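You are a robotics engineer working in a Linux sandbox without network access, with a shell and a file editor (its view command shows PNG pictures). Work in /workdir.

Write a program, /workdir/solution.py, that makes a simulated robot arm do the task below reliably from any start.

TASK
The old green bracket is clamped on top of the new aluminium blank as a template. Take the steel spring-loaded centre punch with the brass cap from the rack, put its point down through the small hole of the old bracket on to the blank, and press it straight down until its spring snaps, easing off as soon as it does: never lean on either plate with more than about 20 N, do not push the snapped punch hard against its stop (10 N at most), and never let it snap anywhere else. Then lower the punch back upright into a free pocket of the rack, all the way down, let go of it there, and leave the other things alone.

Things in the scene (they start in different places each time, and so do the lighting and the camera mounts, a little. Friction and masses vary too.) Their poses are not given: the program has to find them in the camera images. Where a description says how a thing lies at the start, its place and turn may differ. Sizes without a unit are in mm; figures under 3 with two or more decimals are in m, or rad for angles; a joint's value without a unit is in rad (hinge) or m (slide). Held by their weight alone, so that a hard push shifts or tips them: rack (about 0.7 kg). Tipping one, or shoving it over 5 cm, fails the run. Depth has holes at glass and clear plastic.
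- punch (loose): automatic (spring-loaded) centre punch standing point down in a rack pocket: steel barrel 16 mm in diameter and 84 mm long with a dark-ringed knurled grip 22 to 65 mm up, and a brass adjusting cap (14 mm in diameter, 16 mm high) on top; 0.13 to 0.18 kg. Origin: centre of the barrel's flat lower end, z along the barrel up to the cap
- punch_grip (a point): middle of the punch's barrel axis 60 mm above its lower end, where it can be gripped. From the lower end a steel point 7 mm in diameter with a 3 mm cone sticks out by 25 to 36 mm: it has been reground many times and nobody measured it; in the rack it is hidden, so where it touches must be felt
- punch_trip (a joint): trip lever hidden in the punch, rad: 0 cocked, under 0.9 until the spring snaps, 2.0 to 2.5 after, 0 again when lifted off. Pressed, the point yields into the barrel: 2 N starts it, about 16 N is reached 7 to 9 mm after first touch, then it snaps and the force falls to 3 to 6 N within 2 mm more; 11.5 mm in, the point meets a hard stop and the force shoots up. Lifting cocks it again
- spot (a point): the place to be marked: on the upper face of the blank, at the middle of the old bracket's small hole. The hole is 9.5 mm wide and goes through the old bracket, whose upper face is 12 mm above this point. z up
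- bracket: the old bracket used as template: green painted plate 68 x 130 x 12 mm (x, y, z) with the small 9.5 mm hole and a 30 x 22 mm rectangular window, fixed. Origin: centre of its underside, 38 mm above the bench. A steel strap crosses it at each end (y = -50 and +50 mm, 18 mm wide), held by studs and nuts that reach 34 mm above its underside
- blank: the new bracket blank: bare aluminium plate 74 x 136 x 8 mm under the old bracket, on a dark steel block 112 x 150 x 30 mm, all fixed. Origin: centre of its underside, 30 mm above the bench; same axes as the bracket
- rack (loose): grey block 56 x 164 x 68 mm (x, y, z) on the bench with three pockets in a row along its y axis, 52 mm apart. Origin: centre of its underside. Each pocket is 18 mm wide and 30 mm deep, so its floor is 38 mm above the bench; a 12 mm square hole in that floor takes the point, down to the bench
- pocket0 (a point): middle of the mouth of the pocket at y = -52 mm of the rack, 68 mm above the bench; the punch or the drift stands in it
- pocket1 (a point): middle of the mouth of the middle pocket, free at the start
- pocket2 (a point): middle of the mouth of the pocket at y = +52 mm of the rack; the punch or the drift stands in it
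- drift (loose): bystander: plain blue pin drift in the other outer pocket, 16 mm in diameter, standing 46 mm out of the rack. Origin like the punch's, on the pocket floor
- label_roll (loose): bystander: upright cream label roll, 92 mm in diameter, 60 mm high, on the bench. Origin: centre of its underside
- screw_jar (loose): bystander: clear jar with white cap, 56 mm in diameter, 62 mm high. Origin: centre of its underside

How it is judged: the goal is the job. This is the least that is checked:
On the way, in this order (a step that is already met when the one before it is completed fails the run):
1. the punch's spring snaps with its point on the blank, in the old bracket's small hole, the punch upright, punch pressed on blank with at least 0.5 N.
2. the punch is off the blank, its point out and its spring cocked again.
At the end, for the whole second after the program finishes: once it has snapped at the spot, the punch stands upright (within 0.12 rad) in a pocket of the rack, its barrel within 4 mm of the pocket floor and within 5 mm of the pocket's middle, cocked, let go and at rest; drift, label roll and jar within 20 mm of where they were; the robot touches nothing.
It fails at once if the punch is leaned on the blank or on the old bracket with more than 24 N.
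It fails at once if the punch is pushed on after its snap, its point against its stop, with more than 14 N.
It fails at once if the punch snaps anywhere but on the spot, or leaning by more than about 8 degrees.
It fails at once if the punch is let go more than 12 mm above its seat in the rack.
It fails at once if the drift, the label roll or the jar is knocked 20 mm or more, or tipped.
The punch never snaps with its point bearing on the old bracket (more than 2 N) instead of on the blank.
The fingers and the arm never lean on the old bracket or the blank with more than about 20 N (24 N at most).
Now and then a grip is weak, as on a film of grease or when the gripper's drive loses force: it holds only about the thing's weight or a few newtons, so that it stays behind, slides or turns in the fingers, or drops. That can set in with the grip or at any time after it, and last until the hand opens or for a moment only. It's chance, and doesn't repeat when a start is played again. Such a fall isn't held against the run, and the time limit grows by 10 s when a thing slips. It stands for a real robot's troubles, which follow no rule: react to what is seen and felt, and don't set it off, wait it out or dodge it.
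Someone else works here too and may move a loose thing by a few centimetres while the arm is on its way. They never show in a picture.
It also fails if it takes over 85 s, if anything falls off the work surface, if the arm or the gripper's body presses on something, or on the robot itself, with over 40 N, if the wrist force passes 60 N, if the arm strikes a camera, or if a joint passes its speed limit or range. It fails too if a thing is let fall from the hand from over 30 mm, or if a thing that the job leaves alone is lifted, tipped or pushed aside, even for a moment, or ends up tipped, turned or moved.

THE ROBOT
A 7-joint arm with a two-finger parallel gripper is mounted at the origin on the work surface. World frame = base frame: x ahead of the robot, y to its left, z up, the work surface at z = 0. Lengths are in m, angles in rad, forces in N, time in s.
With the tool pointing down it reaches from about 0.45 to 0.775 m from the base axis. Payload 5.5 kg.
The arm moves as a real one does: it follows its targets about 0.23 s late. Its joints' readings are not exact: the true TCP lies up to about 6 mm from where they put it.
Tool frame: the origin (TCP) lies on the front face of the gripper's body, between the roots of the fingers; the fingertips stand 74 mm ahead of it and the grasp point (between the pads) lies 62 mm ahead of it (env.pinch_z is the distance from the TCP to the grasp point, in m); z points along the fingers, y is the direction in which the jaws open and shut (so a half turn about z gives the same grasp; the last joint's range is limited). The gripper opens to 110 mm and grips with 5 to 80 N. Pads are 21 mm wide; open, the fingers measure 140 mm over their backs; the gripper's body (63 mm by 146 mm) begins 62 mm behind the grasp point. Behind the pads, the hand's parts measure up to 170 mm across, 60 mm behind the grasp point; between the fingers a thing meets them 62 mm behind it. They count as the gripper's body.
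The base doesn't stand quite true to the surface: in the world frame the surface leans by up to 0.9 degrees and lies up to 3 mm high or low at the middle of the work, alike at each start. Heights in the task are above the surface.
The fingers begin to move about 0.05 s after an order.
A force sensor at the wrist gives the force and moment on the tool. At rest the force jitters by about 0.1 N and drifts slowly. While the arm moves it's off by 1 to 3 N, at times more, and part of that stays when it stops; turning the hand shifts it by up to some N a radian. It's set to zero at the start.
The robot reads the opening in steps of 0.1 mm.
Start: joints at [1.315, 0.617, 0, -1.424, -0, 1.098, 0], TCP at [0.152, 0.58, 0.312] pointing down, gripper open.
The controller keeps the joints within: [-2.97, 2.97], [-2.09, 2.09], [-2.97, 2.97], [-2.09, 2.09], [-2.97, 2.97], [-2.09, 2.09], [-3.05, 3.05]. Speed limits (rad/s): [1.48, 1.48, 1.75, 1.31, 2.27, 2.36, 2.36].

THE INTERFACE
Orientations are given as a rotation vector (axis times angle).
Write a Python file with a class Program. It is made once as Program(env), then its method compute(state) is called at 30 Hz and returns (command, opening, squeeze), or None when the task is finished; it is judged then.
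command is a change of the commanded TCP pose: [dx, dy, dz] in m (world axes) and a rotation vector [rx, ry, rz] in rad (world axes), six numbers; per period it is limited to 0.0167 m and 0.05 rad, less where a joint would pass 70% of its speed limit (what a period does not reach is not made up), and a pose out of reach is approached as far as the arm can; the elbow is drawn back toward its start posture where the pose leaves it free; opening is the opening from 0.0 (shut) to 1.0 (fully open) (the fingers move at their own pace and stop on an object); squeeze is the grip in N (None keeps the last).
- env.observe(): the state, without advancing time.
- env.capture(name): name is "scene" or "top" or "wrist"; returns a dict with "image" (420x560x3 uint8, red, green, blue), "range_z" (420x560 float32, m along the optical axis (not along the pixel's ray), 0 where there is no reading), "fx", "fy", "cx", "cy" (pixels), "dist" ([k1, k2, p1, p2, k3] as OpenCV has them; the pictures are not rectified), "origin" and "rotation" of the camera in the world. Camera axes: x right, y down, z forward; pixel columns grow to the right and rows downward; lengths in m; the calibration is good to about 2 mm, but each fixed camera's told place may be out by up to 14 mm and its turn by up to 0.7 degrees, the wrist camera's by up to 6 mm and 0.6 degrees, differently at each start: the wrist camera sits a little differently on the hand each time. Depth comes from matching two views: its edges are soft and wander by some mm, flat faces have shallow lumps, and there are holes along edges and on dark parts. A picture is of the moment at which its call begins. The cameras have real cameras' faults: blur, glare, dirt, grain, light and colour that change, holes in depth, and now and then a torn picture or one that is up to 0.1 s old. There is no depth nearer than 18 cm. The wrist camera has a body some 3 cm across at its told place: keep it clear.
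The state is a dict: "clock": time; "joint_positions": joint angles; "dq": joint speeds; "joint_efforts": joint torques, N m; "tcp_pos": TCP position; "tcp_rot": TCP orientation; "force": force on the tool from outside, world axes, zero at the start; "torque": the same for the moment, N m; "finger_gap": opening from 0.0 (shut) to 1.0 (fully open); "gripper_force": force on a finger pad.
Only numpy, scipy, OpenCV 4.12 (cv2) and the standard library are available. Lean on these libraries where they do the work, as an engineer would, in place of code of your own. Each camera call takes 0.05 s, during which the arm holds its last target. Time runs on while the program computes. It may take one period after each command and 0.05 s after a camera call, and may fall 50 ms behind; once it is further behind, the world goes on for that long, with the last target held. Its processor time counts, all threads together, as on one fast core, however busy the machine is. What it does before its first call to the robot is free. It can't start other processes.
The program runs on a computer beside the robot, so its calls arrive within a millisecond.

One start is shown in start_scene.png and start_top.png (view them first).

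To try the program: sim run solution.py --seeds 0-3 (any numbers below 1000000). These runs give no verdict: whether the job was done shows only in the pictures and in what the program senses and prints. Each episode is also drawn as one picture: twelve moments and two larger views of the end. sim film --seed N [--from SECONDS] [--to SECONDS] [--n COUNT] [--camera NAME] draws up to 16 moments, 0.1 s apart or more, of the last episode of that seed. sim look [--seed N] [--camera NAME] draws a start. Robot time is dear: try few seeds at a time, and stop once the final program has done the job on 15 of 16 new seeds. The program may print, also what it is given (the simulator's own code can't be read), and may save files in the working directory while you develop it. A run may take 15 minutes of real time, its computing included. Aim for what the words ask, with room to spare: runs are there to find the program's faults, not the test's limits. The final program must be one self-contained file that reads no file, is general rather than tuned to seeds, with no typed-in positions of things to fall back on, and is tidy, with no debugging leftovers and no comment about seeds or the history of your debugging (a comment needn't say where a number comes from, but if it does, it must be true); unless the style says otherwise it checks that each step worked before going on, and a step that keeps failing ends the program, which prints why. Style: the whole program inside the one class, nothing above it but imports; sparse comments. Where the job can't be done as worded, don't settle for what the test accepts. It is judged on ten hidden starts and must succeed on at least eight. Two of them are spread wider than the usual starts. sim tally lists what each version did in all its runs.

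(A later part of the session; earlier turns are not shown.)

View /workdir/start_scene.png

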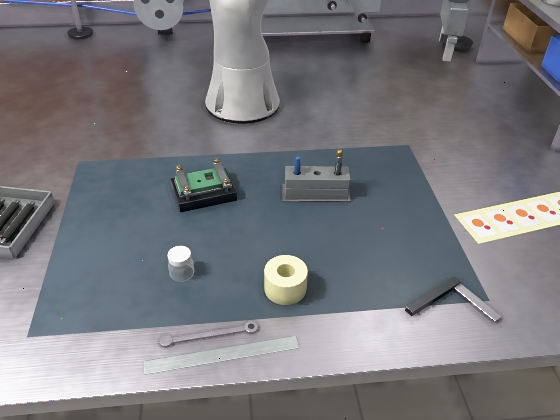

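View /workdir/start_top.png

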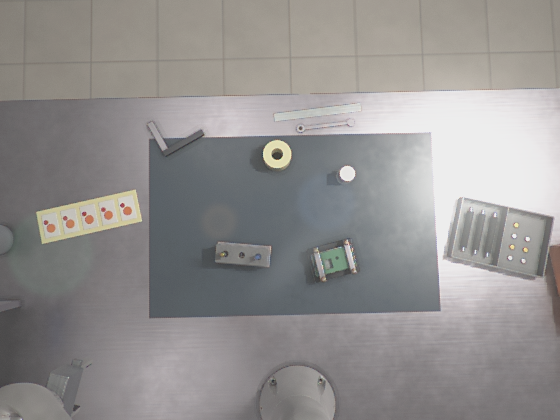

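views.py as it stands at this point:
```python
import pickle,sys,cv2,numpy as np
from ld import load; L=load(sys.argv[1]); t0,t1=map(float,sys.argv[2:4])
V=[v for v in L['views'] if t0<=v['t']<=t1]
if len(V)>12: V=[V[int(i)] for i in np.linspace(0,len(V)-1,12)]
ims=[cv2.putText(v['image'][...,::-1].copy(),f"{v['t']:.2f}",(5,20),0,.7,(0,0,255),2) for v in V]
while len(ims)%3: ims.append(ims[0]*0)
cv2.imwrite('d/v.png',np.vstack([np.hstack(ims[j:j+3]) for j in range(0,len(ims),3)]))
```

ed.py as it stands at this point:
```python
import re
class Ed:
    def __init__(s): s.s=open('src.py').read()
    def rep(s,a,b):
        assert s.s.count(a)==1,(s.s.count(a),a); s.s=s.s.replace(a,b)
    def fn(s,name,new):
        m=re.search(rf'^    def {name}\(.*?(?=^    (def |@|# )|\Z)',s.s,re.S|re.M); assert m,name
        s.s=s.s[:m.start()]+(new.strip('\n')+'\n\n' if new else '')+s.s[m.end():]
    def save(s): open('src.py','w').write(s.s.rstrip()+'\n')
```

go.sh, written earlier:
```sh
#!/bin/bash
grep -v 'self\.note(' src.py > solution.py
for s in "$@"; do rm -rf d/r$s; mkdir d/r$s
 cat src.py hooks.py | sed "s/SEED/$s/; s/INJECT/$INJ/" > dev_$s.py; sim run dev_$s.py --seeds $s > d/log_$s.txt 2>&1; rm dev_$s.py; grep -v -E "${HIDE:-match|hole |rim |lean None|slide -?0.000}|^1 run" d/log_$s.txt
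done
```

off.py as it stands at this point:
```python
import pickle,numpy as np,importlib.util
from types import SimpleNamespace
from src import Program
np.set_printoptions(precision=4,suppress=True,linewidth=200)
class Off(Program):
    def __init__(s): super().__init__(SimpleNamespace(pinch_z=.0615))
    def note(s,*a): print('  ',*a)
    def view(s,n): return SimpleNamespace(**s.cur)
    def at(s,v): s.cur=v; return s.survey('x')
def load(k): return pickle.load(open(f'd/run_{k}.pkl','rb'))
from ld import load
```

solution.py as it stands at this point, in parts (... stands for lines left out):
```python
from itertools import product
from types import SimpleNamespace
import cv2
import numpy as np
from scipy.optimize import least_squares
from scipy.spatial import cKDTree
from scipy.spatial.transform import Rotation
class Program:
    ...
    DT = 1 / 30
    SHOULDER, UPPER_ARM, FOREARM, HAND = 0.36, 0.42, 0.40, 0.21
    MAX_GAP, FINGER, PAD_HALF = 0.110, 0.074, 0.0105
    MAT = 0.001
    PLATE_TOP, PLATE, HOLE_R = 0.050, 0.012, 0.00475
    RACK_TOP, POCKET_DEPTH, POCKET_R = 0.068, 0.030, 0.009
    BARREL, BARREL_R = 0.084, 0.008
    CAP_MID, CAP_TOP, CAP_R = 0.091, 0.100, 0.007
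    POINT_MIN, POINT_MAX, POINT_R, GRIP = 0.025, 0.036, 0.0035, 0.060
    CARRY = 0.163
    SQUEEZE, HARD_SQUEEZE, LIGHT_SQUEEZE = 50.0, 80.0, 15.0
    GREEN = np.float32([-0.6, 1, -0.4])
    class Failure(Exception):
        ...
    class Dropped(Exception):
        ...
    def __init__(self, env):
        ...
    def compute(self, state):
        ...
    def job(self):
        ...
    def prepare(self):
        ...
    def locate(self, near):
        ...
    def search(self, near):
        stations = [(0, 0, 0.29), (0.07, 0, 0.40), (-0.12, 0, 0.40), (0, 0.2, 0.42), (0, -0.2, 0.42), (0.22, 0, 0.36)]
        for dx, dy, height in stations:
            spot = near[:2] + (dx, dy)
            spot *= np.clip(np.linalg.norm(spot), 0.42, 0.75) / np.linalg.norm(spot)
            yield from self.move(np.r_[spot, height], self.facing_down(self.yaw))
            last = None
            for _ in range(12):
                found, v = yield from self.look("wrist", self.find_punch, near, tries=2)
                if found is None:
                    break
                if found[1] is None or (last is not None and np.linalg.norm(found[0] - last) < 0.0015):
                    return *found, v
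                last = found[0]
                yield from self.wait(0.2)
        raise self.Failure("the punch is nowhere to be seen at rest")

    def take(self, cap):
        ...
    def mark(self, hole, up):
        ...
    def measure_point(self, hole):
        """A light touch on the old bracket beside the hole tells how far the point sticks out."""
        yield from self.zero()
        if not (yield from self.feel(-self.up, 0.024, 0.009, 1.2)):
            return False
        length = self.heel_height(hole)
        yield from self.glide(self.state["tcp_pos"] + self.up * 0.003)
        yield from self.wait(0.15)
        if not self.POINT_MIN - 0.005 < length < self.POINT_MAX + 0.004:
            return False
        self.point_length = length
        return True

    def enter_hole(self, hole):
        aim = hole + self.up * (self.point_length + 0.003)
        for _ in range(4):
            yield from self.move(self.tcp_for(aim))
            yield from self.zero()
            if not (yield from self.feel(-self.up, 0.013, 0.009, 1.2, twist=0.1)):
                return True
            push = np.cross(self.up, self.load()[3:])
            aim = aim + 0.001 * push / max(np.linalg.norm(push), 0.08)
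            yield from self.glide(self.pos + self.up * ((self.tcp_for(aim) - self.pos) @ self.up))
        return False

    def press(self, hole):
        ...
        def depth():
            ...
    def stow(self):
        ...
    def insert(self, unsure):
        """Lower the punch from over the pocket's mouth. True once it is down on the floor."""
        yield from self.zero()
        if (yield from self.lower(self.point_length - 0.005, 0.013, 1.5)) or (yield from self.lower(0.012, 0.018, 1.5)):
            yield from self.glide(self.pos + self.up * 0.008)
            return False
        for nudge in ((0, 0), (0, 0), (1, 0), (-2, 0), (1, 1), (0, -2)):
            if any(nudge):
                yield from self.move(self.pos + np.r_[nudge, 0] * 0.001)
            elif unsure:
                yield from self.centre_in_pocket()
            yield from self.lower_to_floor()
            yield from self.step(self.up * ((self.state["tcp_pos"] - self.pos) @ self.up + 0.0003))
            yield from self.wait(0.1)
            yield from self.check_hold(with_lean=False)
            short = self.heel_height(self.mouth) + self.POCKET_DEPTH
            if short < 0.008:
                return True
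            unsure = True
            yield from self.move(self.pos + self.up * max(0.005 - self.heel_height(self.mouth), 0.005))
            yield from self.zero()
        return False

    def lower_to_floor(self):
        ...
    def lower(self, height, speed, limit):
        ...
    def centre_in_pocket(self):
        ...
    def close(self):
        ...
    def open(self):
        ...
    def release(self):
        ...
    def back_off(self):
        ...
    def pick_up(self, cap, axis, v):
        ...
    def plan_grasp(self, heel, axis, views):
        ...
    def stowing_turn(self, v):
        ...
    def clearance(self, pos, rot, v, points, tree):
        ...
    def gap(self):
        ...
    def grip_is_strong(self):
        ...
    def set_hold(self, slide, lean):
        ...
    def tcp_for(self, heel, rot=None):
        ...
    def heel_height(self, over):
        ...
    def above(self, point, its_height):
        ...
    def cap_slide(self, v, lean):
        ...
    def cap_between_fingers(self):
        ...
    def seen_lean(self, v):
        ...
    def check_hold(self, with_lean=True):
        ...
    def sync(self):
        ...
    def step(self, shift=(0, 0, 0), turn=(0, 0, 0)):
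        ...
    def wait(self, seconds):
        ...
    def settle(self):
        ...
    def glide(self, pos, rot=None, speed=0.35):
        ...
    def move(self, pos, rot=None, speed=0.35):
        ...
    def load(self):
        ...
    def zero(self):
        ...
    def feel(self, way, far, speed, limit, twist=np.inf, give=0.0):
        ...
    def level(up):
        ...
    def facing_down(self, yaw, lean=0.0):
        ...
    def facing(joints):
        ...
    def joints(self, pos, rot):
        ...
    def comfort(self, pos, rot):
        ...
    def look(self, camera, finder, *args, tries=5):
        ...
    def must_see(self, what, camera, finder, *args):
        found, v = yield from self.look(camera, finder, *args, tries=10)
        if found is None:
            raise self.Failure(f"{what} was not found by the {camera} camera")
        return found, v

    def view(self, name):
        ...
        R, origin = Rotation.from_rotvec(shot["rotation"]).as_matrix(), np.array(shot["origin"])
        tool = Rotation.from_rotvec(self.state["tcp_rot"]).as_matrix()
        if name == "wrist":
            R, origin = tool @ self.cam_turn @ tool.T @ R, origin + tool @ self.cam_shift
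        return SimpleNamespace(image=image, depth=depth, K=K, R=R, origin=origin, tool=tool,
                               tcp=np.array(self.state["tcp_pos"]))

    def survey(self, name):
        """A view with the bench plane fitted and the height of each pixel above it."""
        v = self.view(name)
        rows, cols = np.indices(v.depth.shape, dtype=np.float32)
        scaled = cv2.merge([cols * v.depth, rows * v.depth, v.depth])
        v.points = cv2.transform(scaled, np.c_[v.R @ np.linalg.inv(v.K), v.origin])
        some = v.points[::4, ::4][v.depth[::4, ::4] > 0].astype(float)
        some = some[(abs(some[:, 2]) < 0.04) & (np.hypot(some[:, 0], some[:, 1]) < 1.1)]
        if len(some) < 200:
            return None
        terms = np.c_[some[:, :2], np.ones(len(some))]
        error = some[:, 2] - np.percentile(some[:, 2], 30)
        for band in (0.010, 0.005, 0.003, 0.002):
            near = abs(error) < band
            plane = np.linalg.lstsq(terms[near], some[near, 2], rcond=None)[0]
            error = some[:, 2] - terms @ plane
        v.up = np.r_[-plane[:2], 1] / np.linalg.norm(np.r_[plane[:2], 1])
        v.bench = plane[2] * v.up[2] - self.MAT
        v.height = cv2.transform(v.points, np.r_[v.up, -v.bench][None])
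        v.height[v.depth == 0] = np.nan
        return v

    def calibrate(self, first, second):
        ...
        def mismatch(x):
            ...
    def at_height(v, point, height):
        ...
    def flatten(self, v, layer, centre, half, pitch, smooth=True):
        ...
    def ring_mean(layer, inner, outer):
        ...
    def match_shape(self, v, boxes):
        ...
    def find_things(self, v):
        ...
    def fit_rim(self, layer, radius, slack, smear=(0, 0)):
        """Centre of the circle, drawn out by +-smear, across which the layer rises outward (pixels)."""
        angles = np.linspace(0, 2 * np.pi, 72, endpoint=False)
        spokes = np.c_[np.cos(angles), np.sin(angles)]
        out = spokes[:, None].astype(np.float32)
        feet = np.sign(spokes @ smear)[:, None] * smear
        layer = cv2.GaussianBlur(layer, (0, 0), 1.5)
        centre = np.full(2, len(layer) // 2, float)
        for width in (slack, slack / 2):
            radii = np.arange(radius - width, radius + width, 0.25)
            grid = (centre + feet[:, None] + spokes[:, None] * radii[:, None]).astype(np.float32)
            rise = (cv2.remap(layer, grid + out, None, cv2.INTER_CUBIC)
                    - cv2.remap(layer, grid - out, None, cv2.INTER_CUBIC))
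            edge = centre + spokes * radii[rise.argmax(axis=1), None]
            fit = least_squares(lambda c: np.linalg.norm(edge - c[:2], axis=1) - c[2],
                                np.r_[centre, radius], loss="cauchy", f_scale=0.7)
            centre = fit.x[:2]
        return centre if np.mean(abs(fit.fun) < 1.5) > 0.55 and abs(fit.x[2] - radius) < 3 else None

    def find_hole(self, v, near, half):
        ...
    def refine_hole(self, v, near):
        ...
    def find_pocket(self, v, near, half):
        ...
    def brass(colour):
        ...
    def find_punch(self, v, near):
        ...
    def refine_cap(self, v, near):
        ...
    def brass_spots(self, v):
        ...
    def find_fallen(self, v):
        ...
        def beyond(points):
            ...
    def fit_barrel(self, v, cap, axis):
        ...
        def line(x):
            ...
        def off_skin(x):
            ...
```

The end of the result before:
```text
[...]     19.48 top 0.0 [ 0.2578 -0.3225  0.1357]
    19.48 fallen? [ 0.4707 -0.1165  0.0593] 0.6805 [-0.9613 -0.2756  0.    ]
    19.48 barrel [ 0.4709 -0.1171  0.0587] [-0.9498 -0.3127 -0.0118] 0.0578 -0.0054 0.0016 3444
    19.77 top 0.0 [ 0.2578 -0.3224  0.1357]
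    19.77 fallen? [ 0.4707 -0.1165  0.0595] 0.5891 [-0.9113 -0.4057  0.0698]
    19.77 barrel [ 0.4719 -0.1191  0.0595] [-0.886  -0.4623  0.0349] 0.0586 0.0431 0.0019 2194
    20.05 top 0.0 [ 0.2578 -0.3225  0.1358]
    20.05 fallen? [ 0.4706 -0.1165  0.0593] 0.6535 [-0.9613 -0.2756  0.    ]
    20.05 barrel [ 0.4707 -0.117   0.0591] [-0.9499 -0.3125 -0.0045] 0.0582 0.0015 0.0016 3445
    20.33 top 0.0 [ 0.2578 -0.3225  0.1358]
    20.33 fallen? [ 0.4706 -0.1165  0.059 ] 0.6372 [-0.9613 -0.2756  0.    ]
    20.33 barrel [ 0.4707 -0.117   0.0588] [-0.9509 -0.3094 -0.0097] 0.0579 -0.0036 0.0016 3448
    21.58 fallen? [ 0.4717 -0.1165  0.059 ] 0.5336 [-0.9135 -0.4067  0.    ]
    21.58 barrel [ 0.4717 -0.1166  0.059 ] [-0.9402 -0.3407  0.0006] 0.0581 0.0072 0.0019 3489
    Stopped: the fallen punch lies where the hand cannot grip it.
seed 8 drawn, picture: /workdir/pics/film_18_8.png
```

```bash
cd /workdir; grep -E "rim|hole " d/log_6.txt; python3 views.py 8 19.7 30; cp d/v.png d/v2.png; python3 views.py 6 8.3 22
```

View /workdir/d/v2.png

View /workdir/d/v.png

```text
    4.00 hole 0.6786
    4.00 rim 1.0239 0.5417 [ 0.9751 -1.5088]
    4.00 rim 1.2154 0.8472 [-1.3935 -1.3693]
    4.08 hole 0.6775
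    4.08 rim 1.1293 0.6944 [-1.4921  2.996 ]
    5.20 hole 0.6623
    5.20 rim 1.0952 0.75 [ 1.2994 -0.6179]
    8.22 hole 0.7011
    8.22 rim 1.0995 0.5417 [ 1.2336 -3.0474]
    8.22 rim 1.1296 0.5833 [-0.3246 -3.6479]
    8.30 hole 0.6787
    8.30 rim 1.0557 0.8056 [1.9658 1.4689]
    11.45 rim 0.9496 0.8889 [-4.1105  2.9627]
    12.80 rim 0.9418 0.9167 [-0.1667  1.6883]
    21.17 rim 1.1449 0.4722 [ 0.4554 -0.2879]
    21.17 rim 1.208 0.7917 [ 0.5381 -1.8696]
    21.25 rim 1.1185 0.4583 [-0.7946 -4.873 ]
    21.25 rim 1.1985 0.8333 [ 0.8873 -1.955 ]
    33.67 rim 1.0522 0.8889 [-4.3044 -3.4506]
    42.37 rim 0.9691 0.75 [-2.7017 -0.2661]
```

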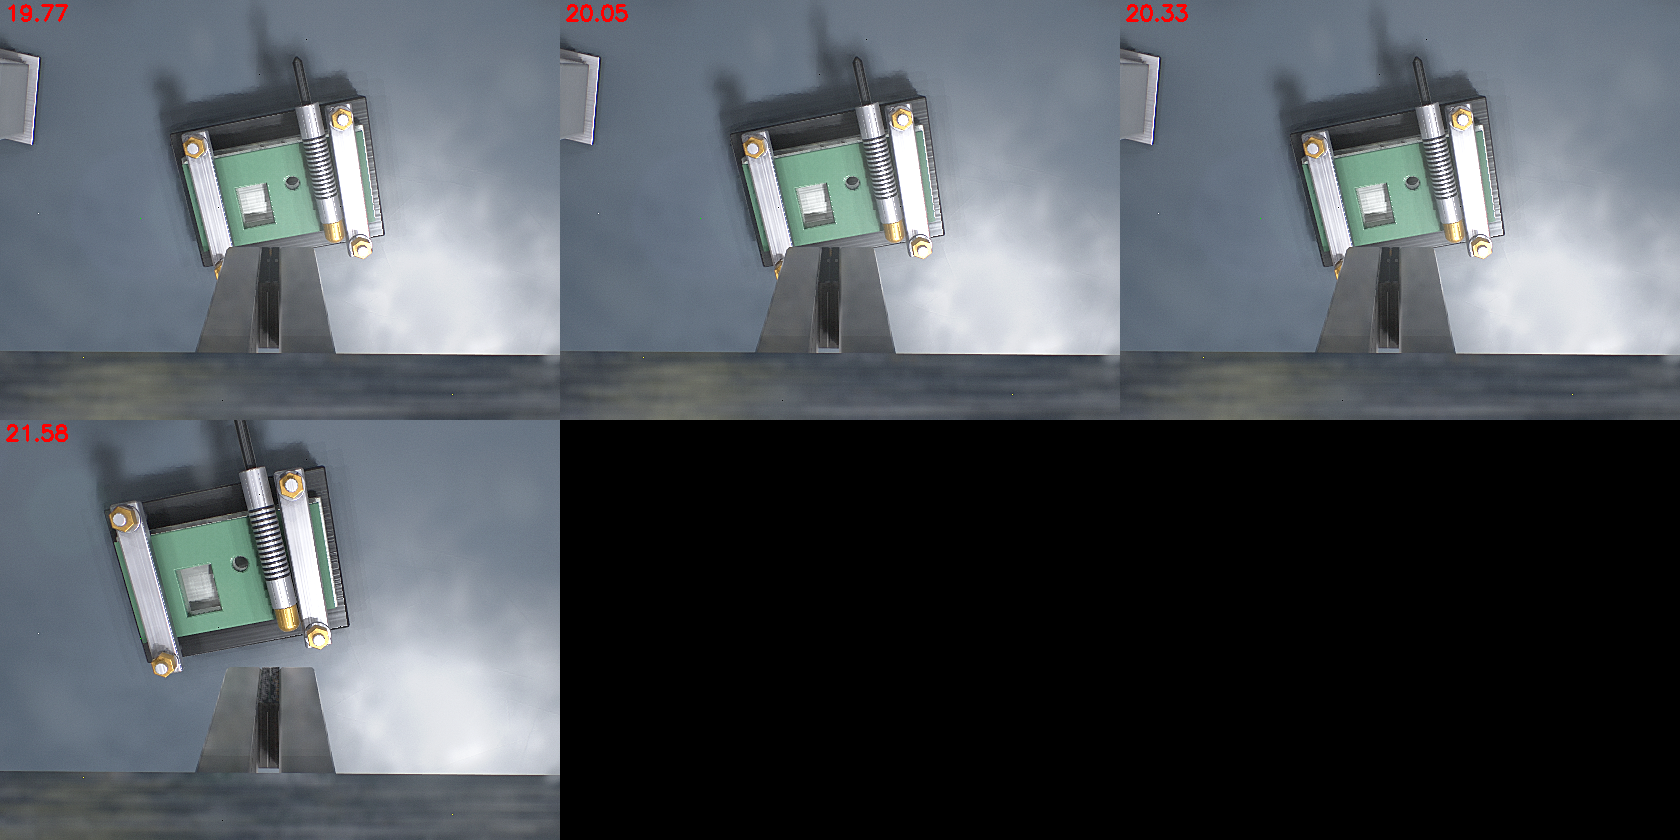

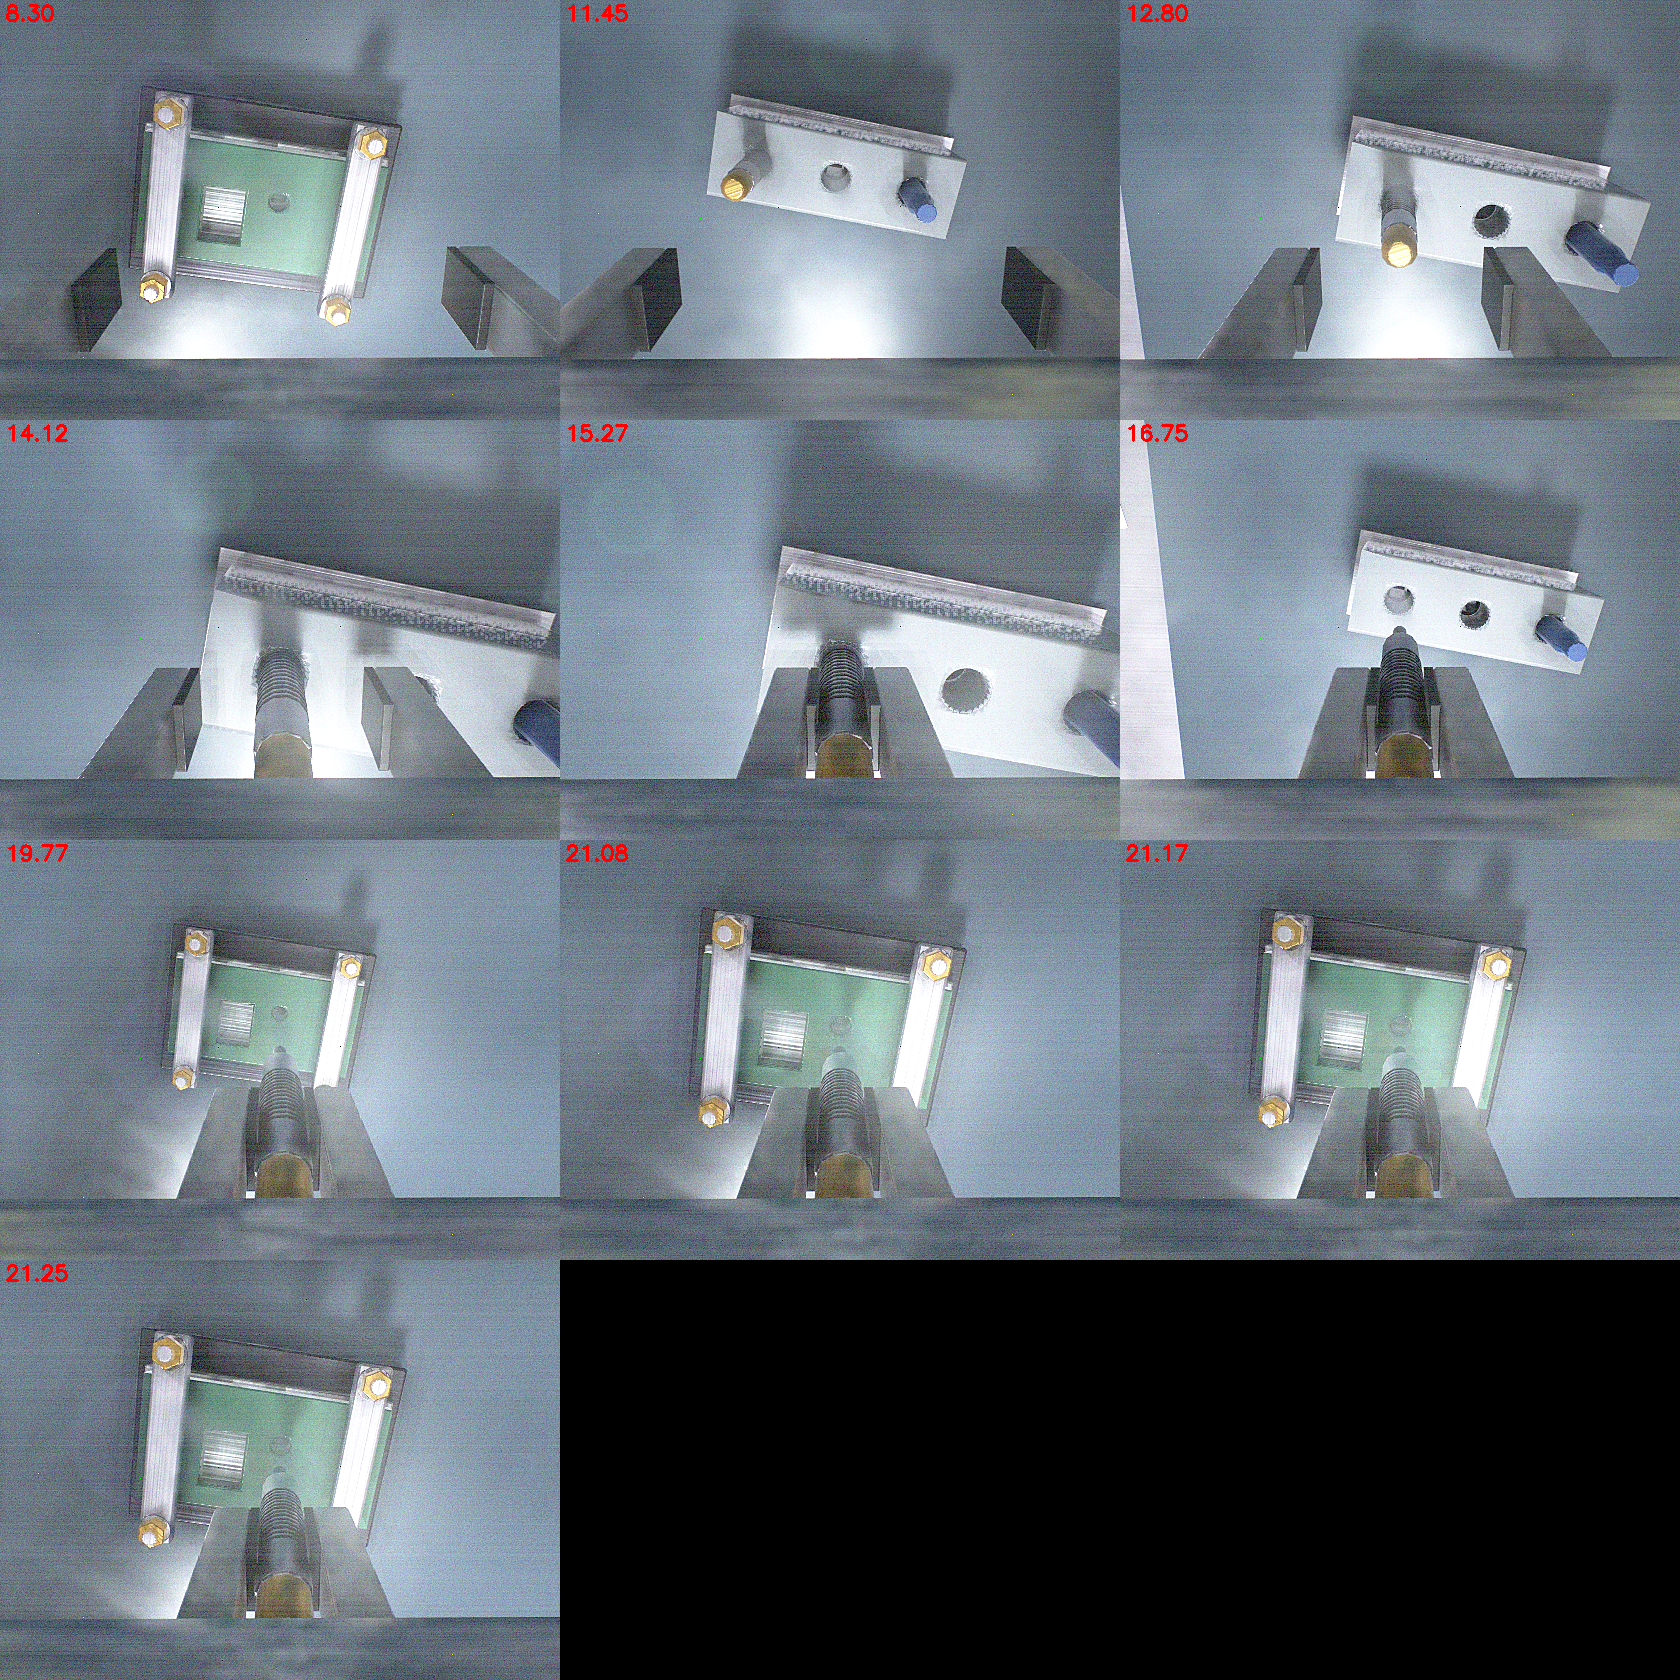

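```bash
cd /workdir; python3 - <<'E'
from ed import Ed
e=Ed()
e.fn('look','''
    def look(self, camera, finder, *args, tries=3):
        """Search a still scene; each further try adds its picture to the others to quieten the grain."""
        total = 0
        for count in range(1, tries + 1):
            v = self.view(camera)
            a, b, c = v.image, self.view(camera).image, self.view(camera).image
            total = total + np.clip(a, np.minimum(b, c), np.maximum(b, c)).astype(np.float32)
            v.image = total / count
            found = finder(v, *args) if self.fit_bench(v) else None
            yield from self.step()
            if found is not None:
                break
        return found, v
''')
e.rep("*args, tries=10)","*args, tries=8)")
e.rep('''    def survey(self, name):
        """A view with the bench plane fitted and the height of each pixel above it."""
        v = self.view(name)
''','''    def fit_bench(self, v):
        """Add the bench plane, and each pixel's place and height above it, to a view."""
''')
e.rep("""        if len(some) < 200:
            return None""","""        if len(some) < 200:
            return False""")
e.rep("""= np.nan
        return v
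""","""= np.nan
        return True
""")
e.rep("""            edge = centre + spokes""","""            rise = rise + np.roll(rise, 1, axis=0) + np.roll(rise, -1, axis=0)
            edge = centre + spokes""")
e.rep("> 0.55 and abs(fit.x[2] - radius) < 3 else","> 0.6 and -3 < fit.x[2] - radius < 4.5 else")
e.rep("""                yield from self.wait(0.2)
        raise self.Failure("the punch is nowhere""","""                yield from self.wait(0.1)
        raise self.Failure("the punch is nowhere""")
e.save()
E
sed -i "s/return s.survey('x')/w=s.view(0); s.fit_bench(w); return w/" off.py
export HIDE='match|lean None|slide -?0.000|drop |top |slide -?0.0$'
INJ="('closed',3.6,0.3,0.25,None)" ./go.sh 6; INJ="('closed',3.2,0.3,0.25,None)" ./go.sh 9
```

```text
seed 6: ran (25.08 s, 0.47 s of it while the program computed)
  peaks (forces smoothed over 0.04 s; joint_speed as a share of its limit): {'wrist_N': 2.88, 'joint_speed': 0.52}
  printed:
    4.16 hole 0.6771
    4.16 rim 1.1072 0.7083 [-0.9051  2.1758]
    5.38 hole 0.6879
    5.38 rim 1.1105 0.6944 [-1.3703 -0.2756]
    8.49 hole 0.7406
    8.49 rim 1.0966 0.9583 [-3.8014 -1.6041]
    8.68 calib [ 0.0035 -0.0044  0.0008  0.0012] 0.0044
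    8.68 hole 0.7007
    8.68 rim 1.0938 0.7917 [ 0.7619 -0.7257]
    8.86 HOLE [ 0.5167 -0.1873  0.0493] [-0.002  -0.0135  0.9999] 8
    11.93 rim 0.9439 0.9167 [-4.9378  0.9857]
    11.93 cap [0.5631 0.2885 0.1361] [-1.4813  0.2957  0.0006]
    13.38 rim 0.9446 0.9861 [-0.1606  1.9221]
    13.38 cap [0.563  0.289  0.1359] [-0.0482  0.5766  0.0091]
    14.88 ahead 0.0001
    15.24 closed 0.0151 49.9458
    17.46 lean 0.0067
    The punch has left the fingers; looking for it.
    21.38 fallen? [ 0.671  -0.1918  0.0081] 0.9563 [-0.1045 -0.9945  0.    ]
    21.38 barrel [ 0.6715 -0.1918  0.0077] [-0.0491 -0.9986 -0.0171] 0.0076 -0.0037 0.0007 2449
    21.66 fallen? [ 0.671  -0.1919  0.0081] 0.9614 [-0.1045 -0.9945  0.    ]
    21.66 barrel [ 0.6713 -0.1919  0.0077] [-0.0499 -0.9986 -0.0169] 0.0076 -0.0036 0.0007 2421
    23.27 fallen? [ 0.6698 -0.1911  0.0085] 0.9087 [-0.1045 -0.9945  0.    ]
    23.27 barrel [ 0.6717 -0.1913  0.0076] [-0.0485 -0.9987 -0.0176] 0.0077 -0.0043 0.0007 2967
    Stopped: the fallen punch lies where the hand cannot grip it.
seed 6 drawn, picture: /workdir/pics/film_19_6.png
seed 9: stopped at 85.00 s: out of time (85.0 s, 0.12 s of it while the program computed)
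  peaks (forces smoothed over 0.04 s; joint_speed as a share of its limit): {'wrist_N': 14.65, 'joint_speed': 0.52}
  printed:
    4.33 hole 0.8782
    4.33 rim 1.0967 0.8889 [ 1.8573 -5.235 ]
    5.58 hole 0.8695
    5.58 rim 1.0889 0.9167 [-0.4228 -4.6584]
    8.70 hole 0.9144
    8.70 rim 1.0689 0.9028 [-0.6965  1.2395]
    8.88 calib [-0.0016  0.0052 -0.0006  0.0014] 0.0008
    8.88 hole 0.9121
    8.88 rim 1.0664 0.875 [-2.989   0.2313]
    9.07 HOLE [ 0.4702 -0.2449  0.0489] [-0.0015 -0.0131  0.9999] 8
    12.27 rim 0.9496 0.9861 [-6.9483  2.0032]
    12.27 cap [0.4223 0.2667 0.1356] [-2.0845  0.6009  0.004 ]
    13.68 rim 0.955 1.0 [-0.8884  0.9589]
    13.68 cap [0.422  0.267  0.1357] [-0.2665  0.2876  0.004 ]
    15.18 ahead -0.0
    15.55 closed 0.0151 49.9881
    17.73 lean 0.0008
    The punch has left the fingers; looking for it.
    21.32 fallen? [ 0.5492 -0.0553  0.0102] 0.9607 [ 0.309  -0.9511  0.    ]
    21.32 barrel [ 0.5496 -0.0552  0.01  ] [ 0.3053 -0.9522 -0.0106] 0.008 0.0018 0.0007 2103
    21.60 fallen? [ 0.5492 -0.0552  0.0102] 0.9663 [ 0.309  -0.9511  0.    ]
    21.60 barrel [ 0.5489 -0.0553  0.0102] [ 0.2939 -0.9558 -0.0076] 0.0081 0.005 0.0007 2131
    23.08 fallen? [ 0.5492 -0.0546  0.0098] 0.9225 [ 0.309  -0.9511  0.    ]
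    23.08 barrel [ 0.5495 -0.0546  0.0099] [ 0.3103 -0.9505 -0.014 ] 0.008 -0.0015 0.0007 2978
    23.27 plan 0 0.06 0.75 [np.float64(0.2276452027110234), np.float64(0.533274164239538)] 0.011
    29.63 hold [ 0.0328 -0.      0.1129] 0.75
    30.00 closed 0.0142 80.0011
    34.97 rim 1.0665 0.9167 [-2.0261 -3.1873]
    34.97 POCKET [0.3916 0.0423 0.1044] [0.9994 0.9984 0.1218]
    45.35 walls [ 4.852  -7.7921]
    48.65 walls [ 6.0635 -5.1547]
    52.58 short -0.0001 [-0.295  -0.0735  5.7602 -0.734  -0.3181 -0.0727]
    57.62 rim 0.9526 0.8889 [-5.6335 -1.3738]
    57.62 cap [0.4226 0.2666 0.1357] [-1.69   -0.412  -0.0129]
    58.93 rim 0.9541 0.9722 [-0.5735  0.9393]
    58.93 cap [0.4224 0.2669 0.1357] [-0.1721  0.2818  0.0041]
    60.43 ahead -0.0002
    60.80 closed 0.0151 49.9672
    62.98 lean 0.0052
    66.50 lean 0.0048
    67.82 lean 0.0062
    67.90 rim 1.0669 0.9306 [ 0.0971 -1.6241]
    68.08 HOLE2 [ 0.024  -0.4077  0.1359]
    69.28 length 0.0326
    75.83 rest 0.0104 4.8424 [ 0.0746  0.0919 -0.0007]
    79.87 lean 0.0051
    79.95 rim 1.0555 0.8611 [-4.2086  0.3062]
    79.95 POCKET [-0.2626  0.0917  0.0099] [ 0.9999 -0.0002  0.014 ]
seed 9 drawn, picture: /workdir/pics/film_20_9.png
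```

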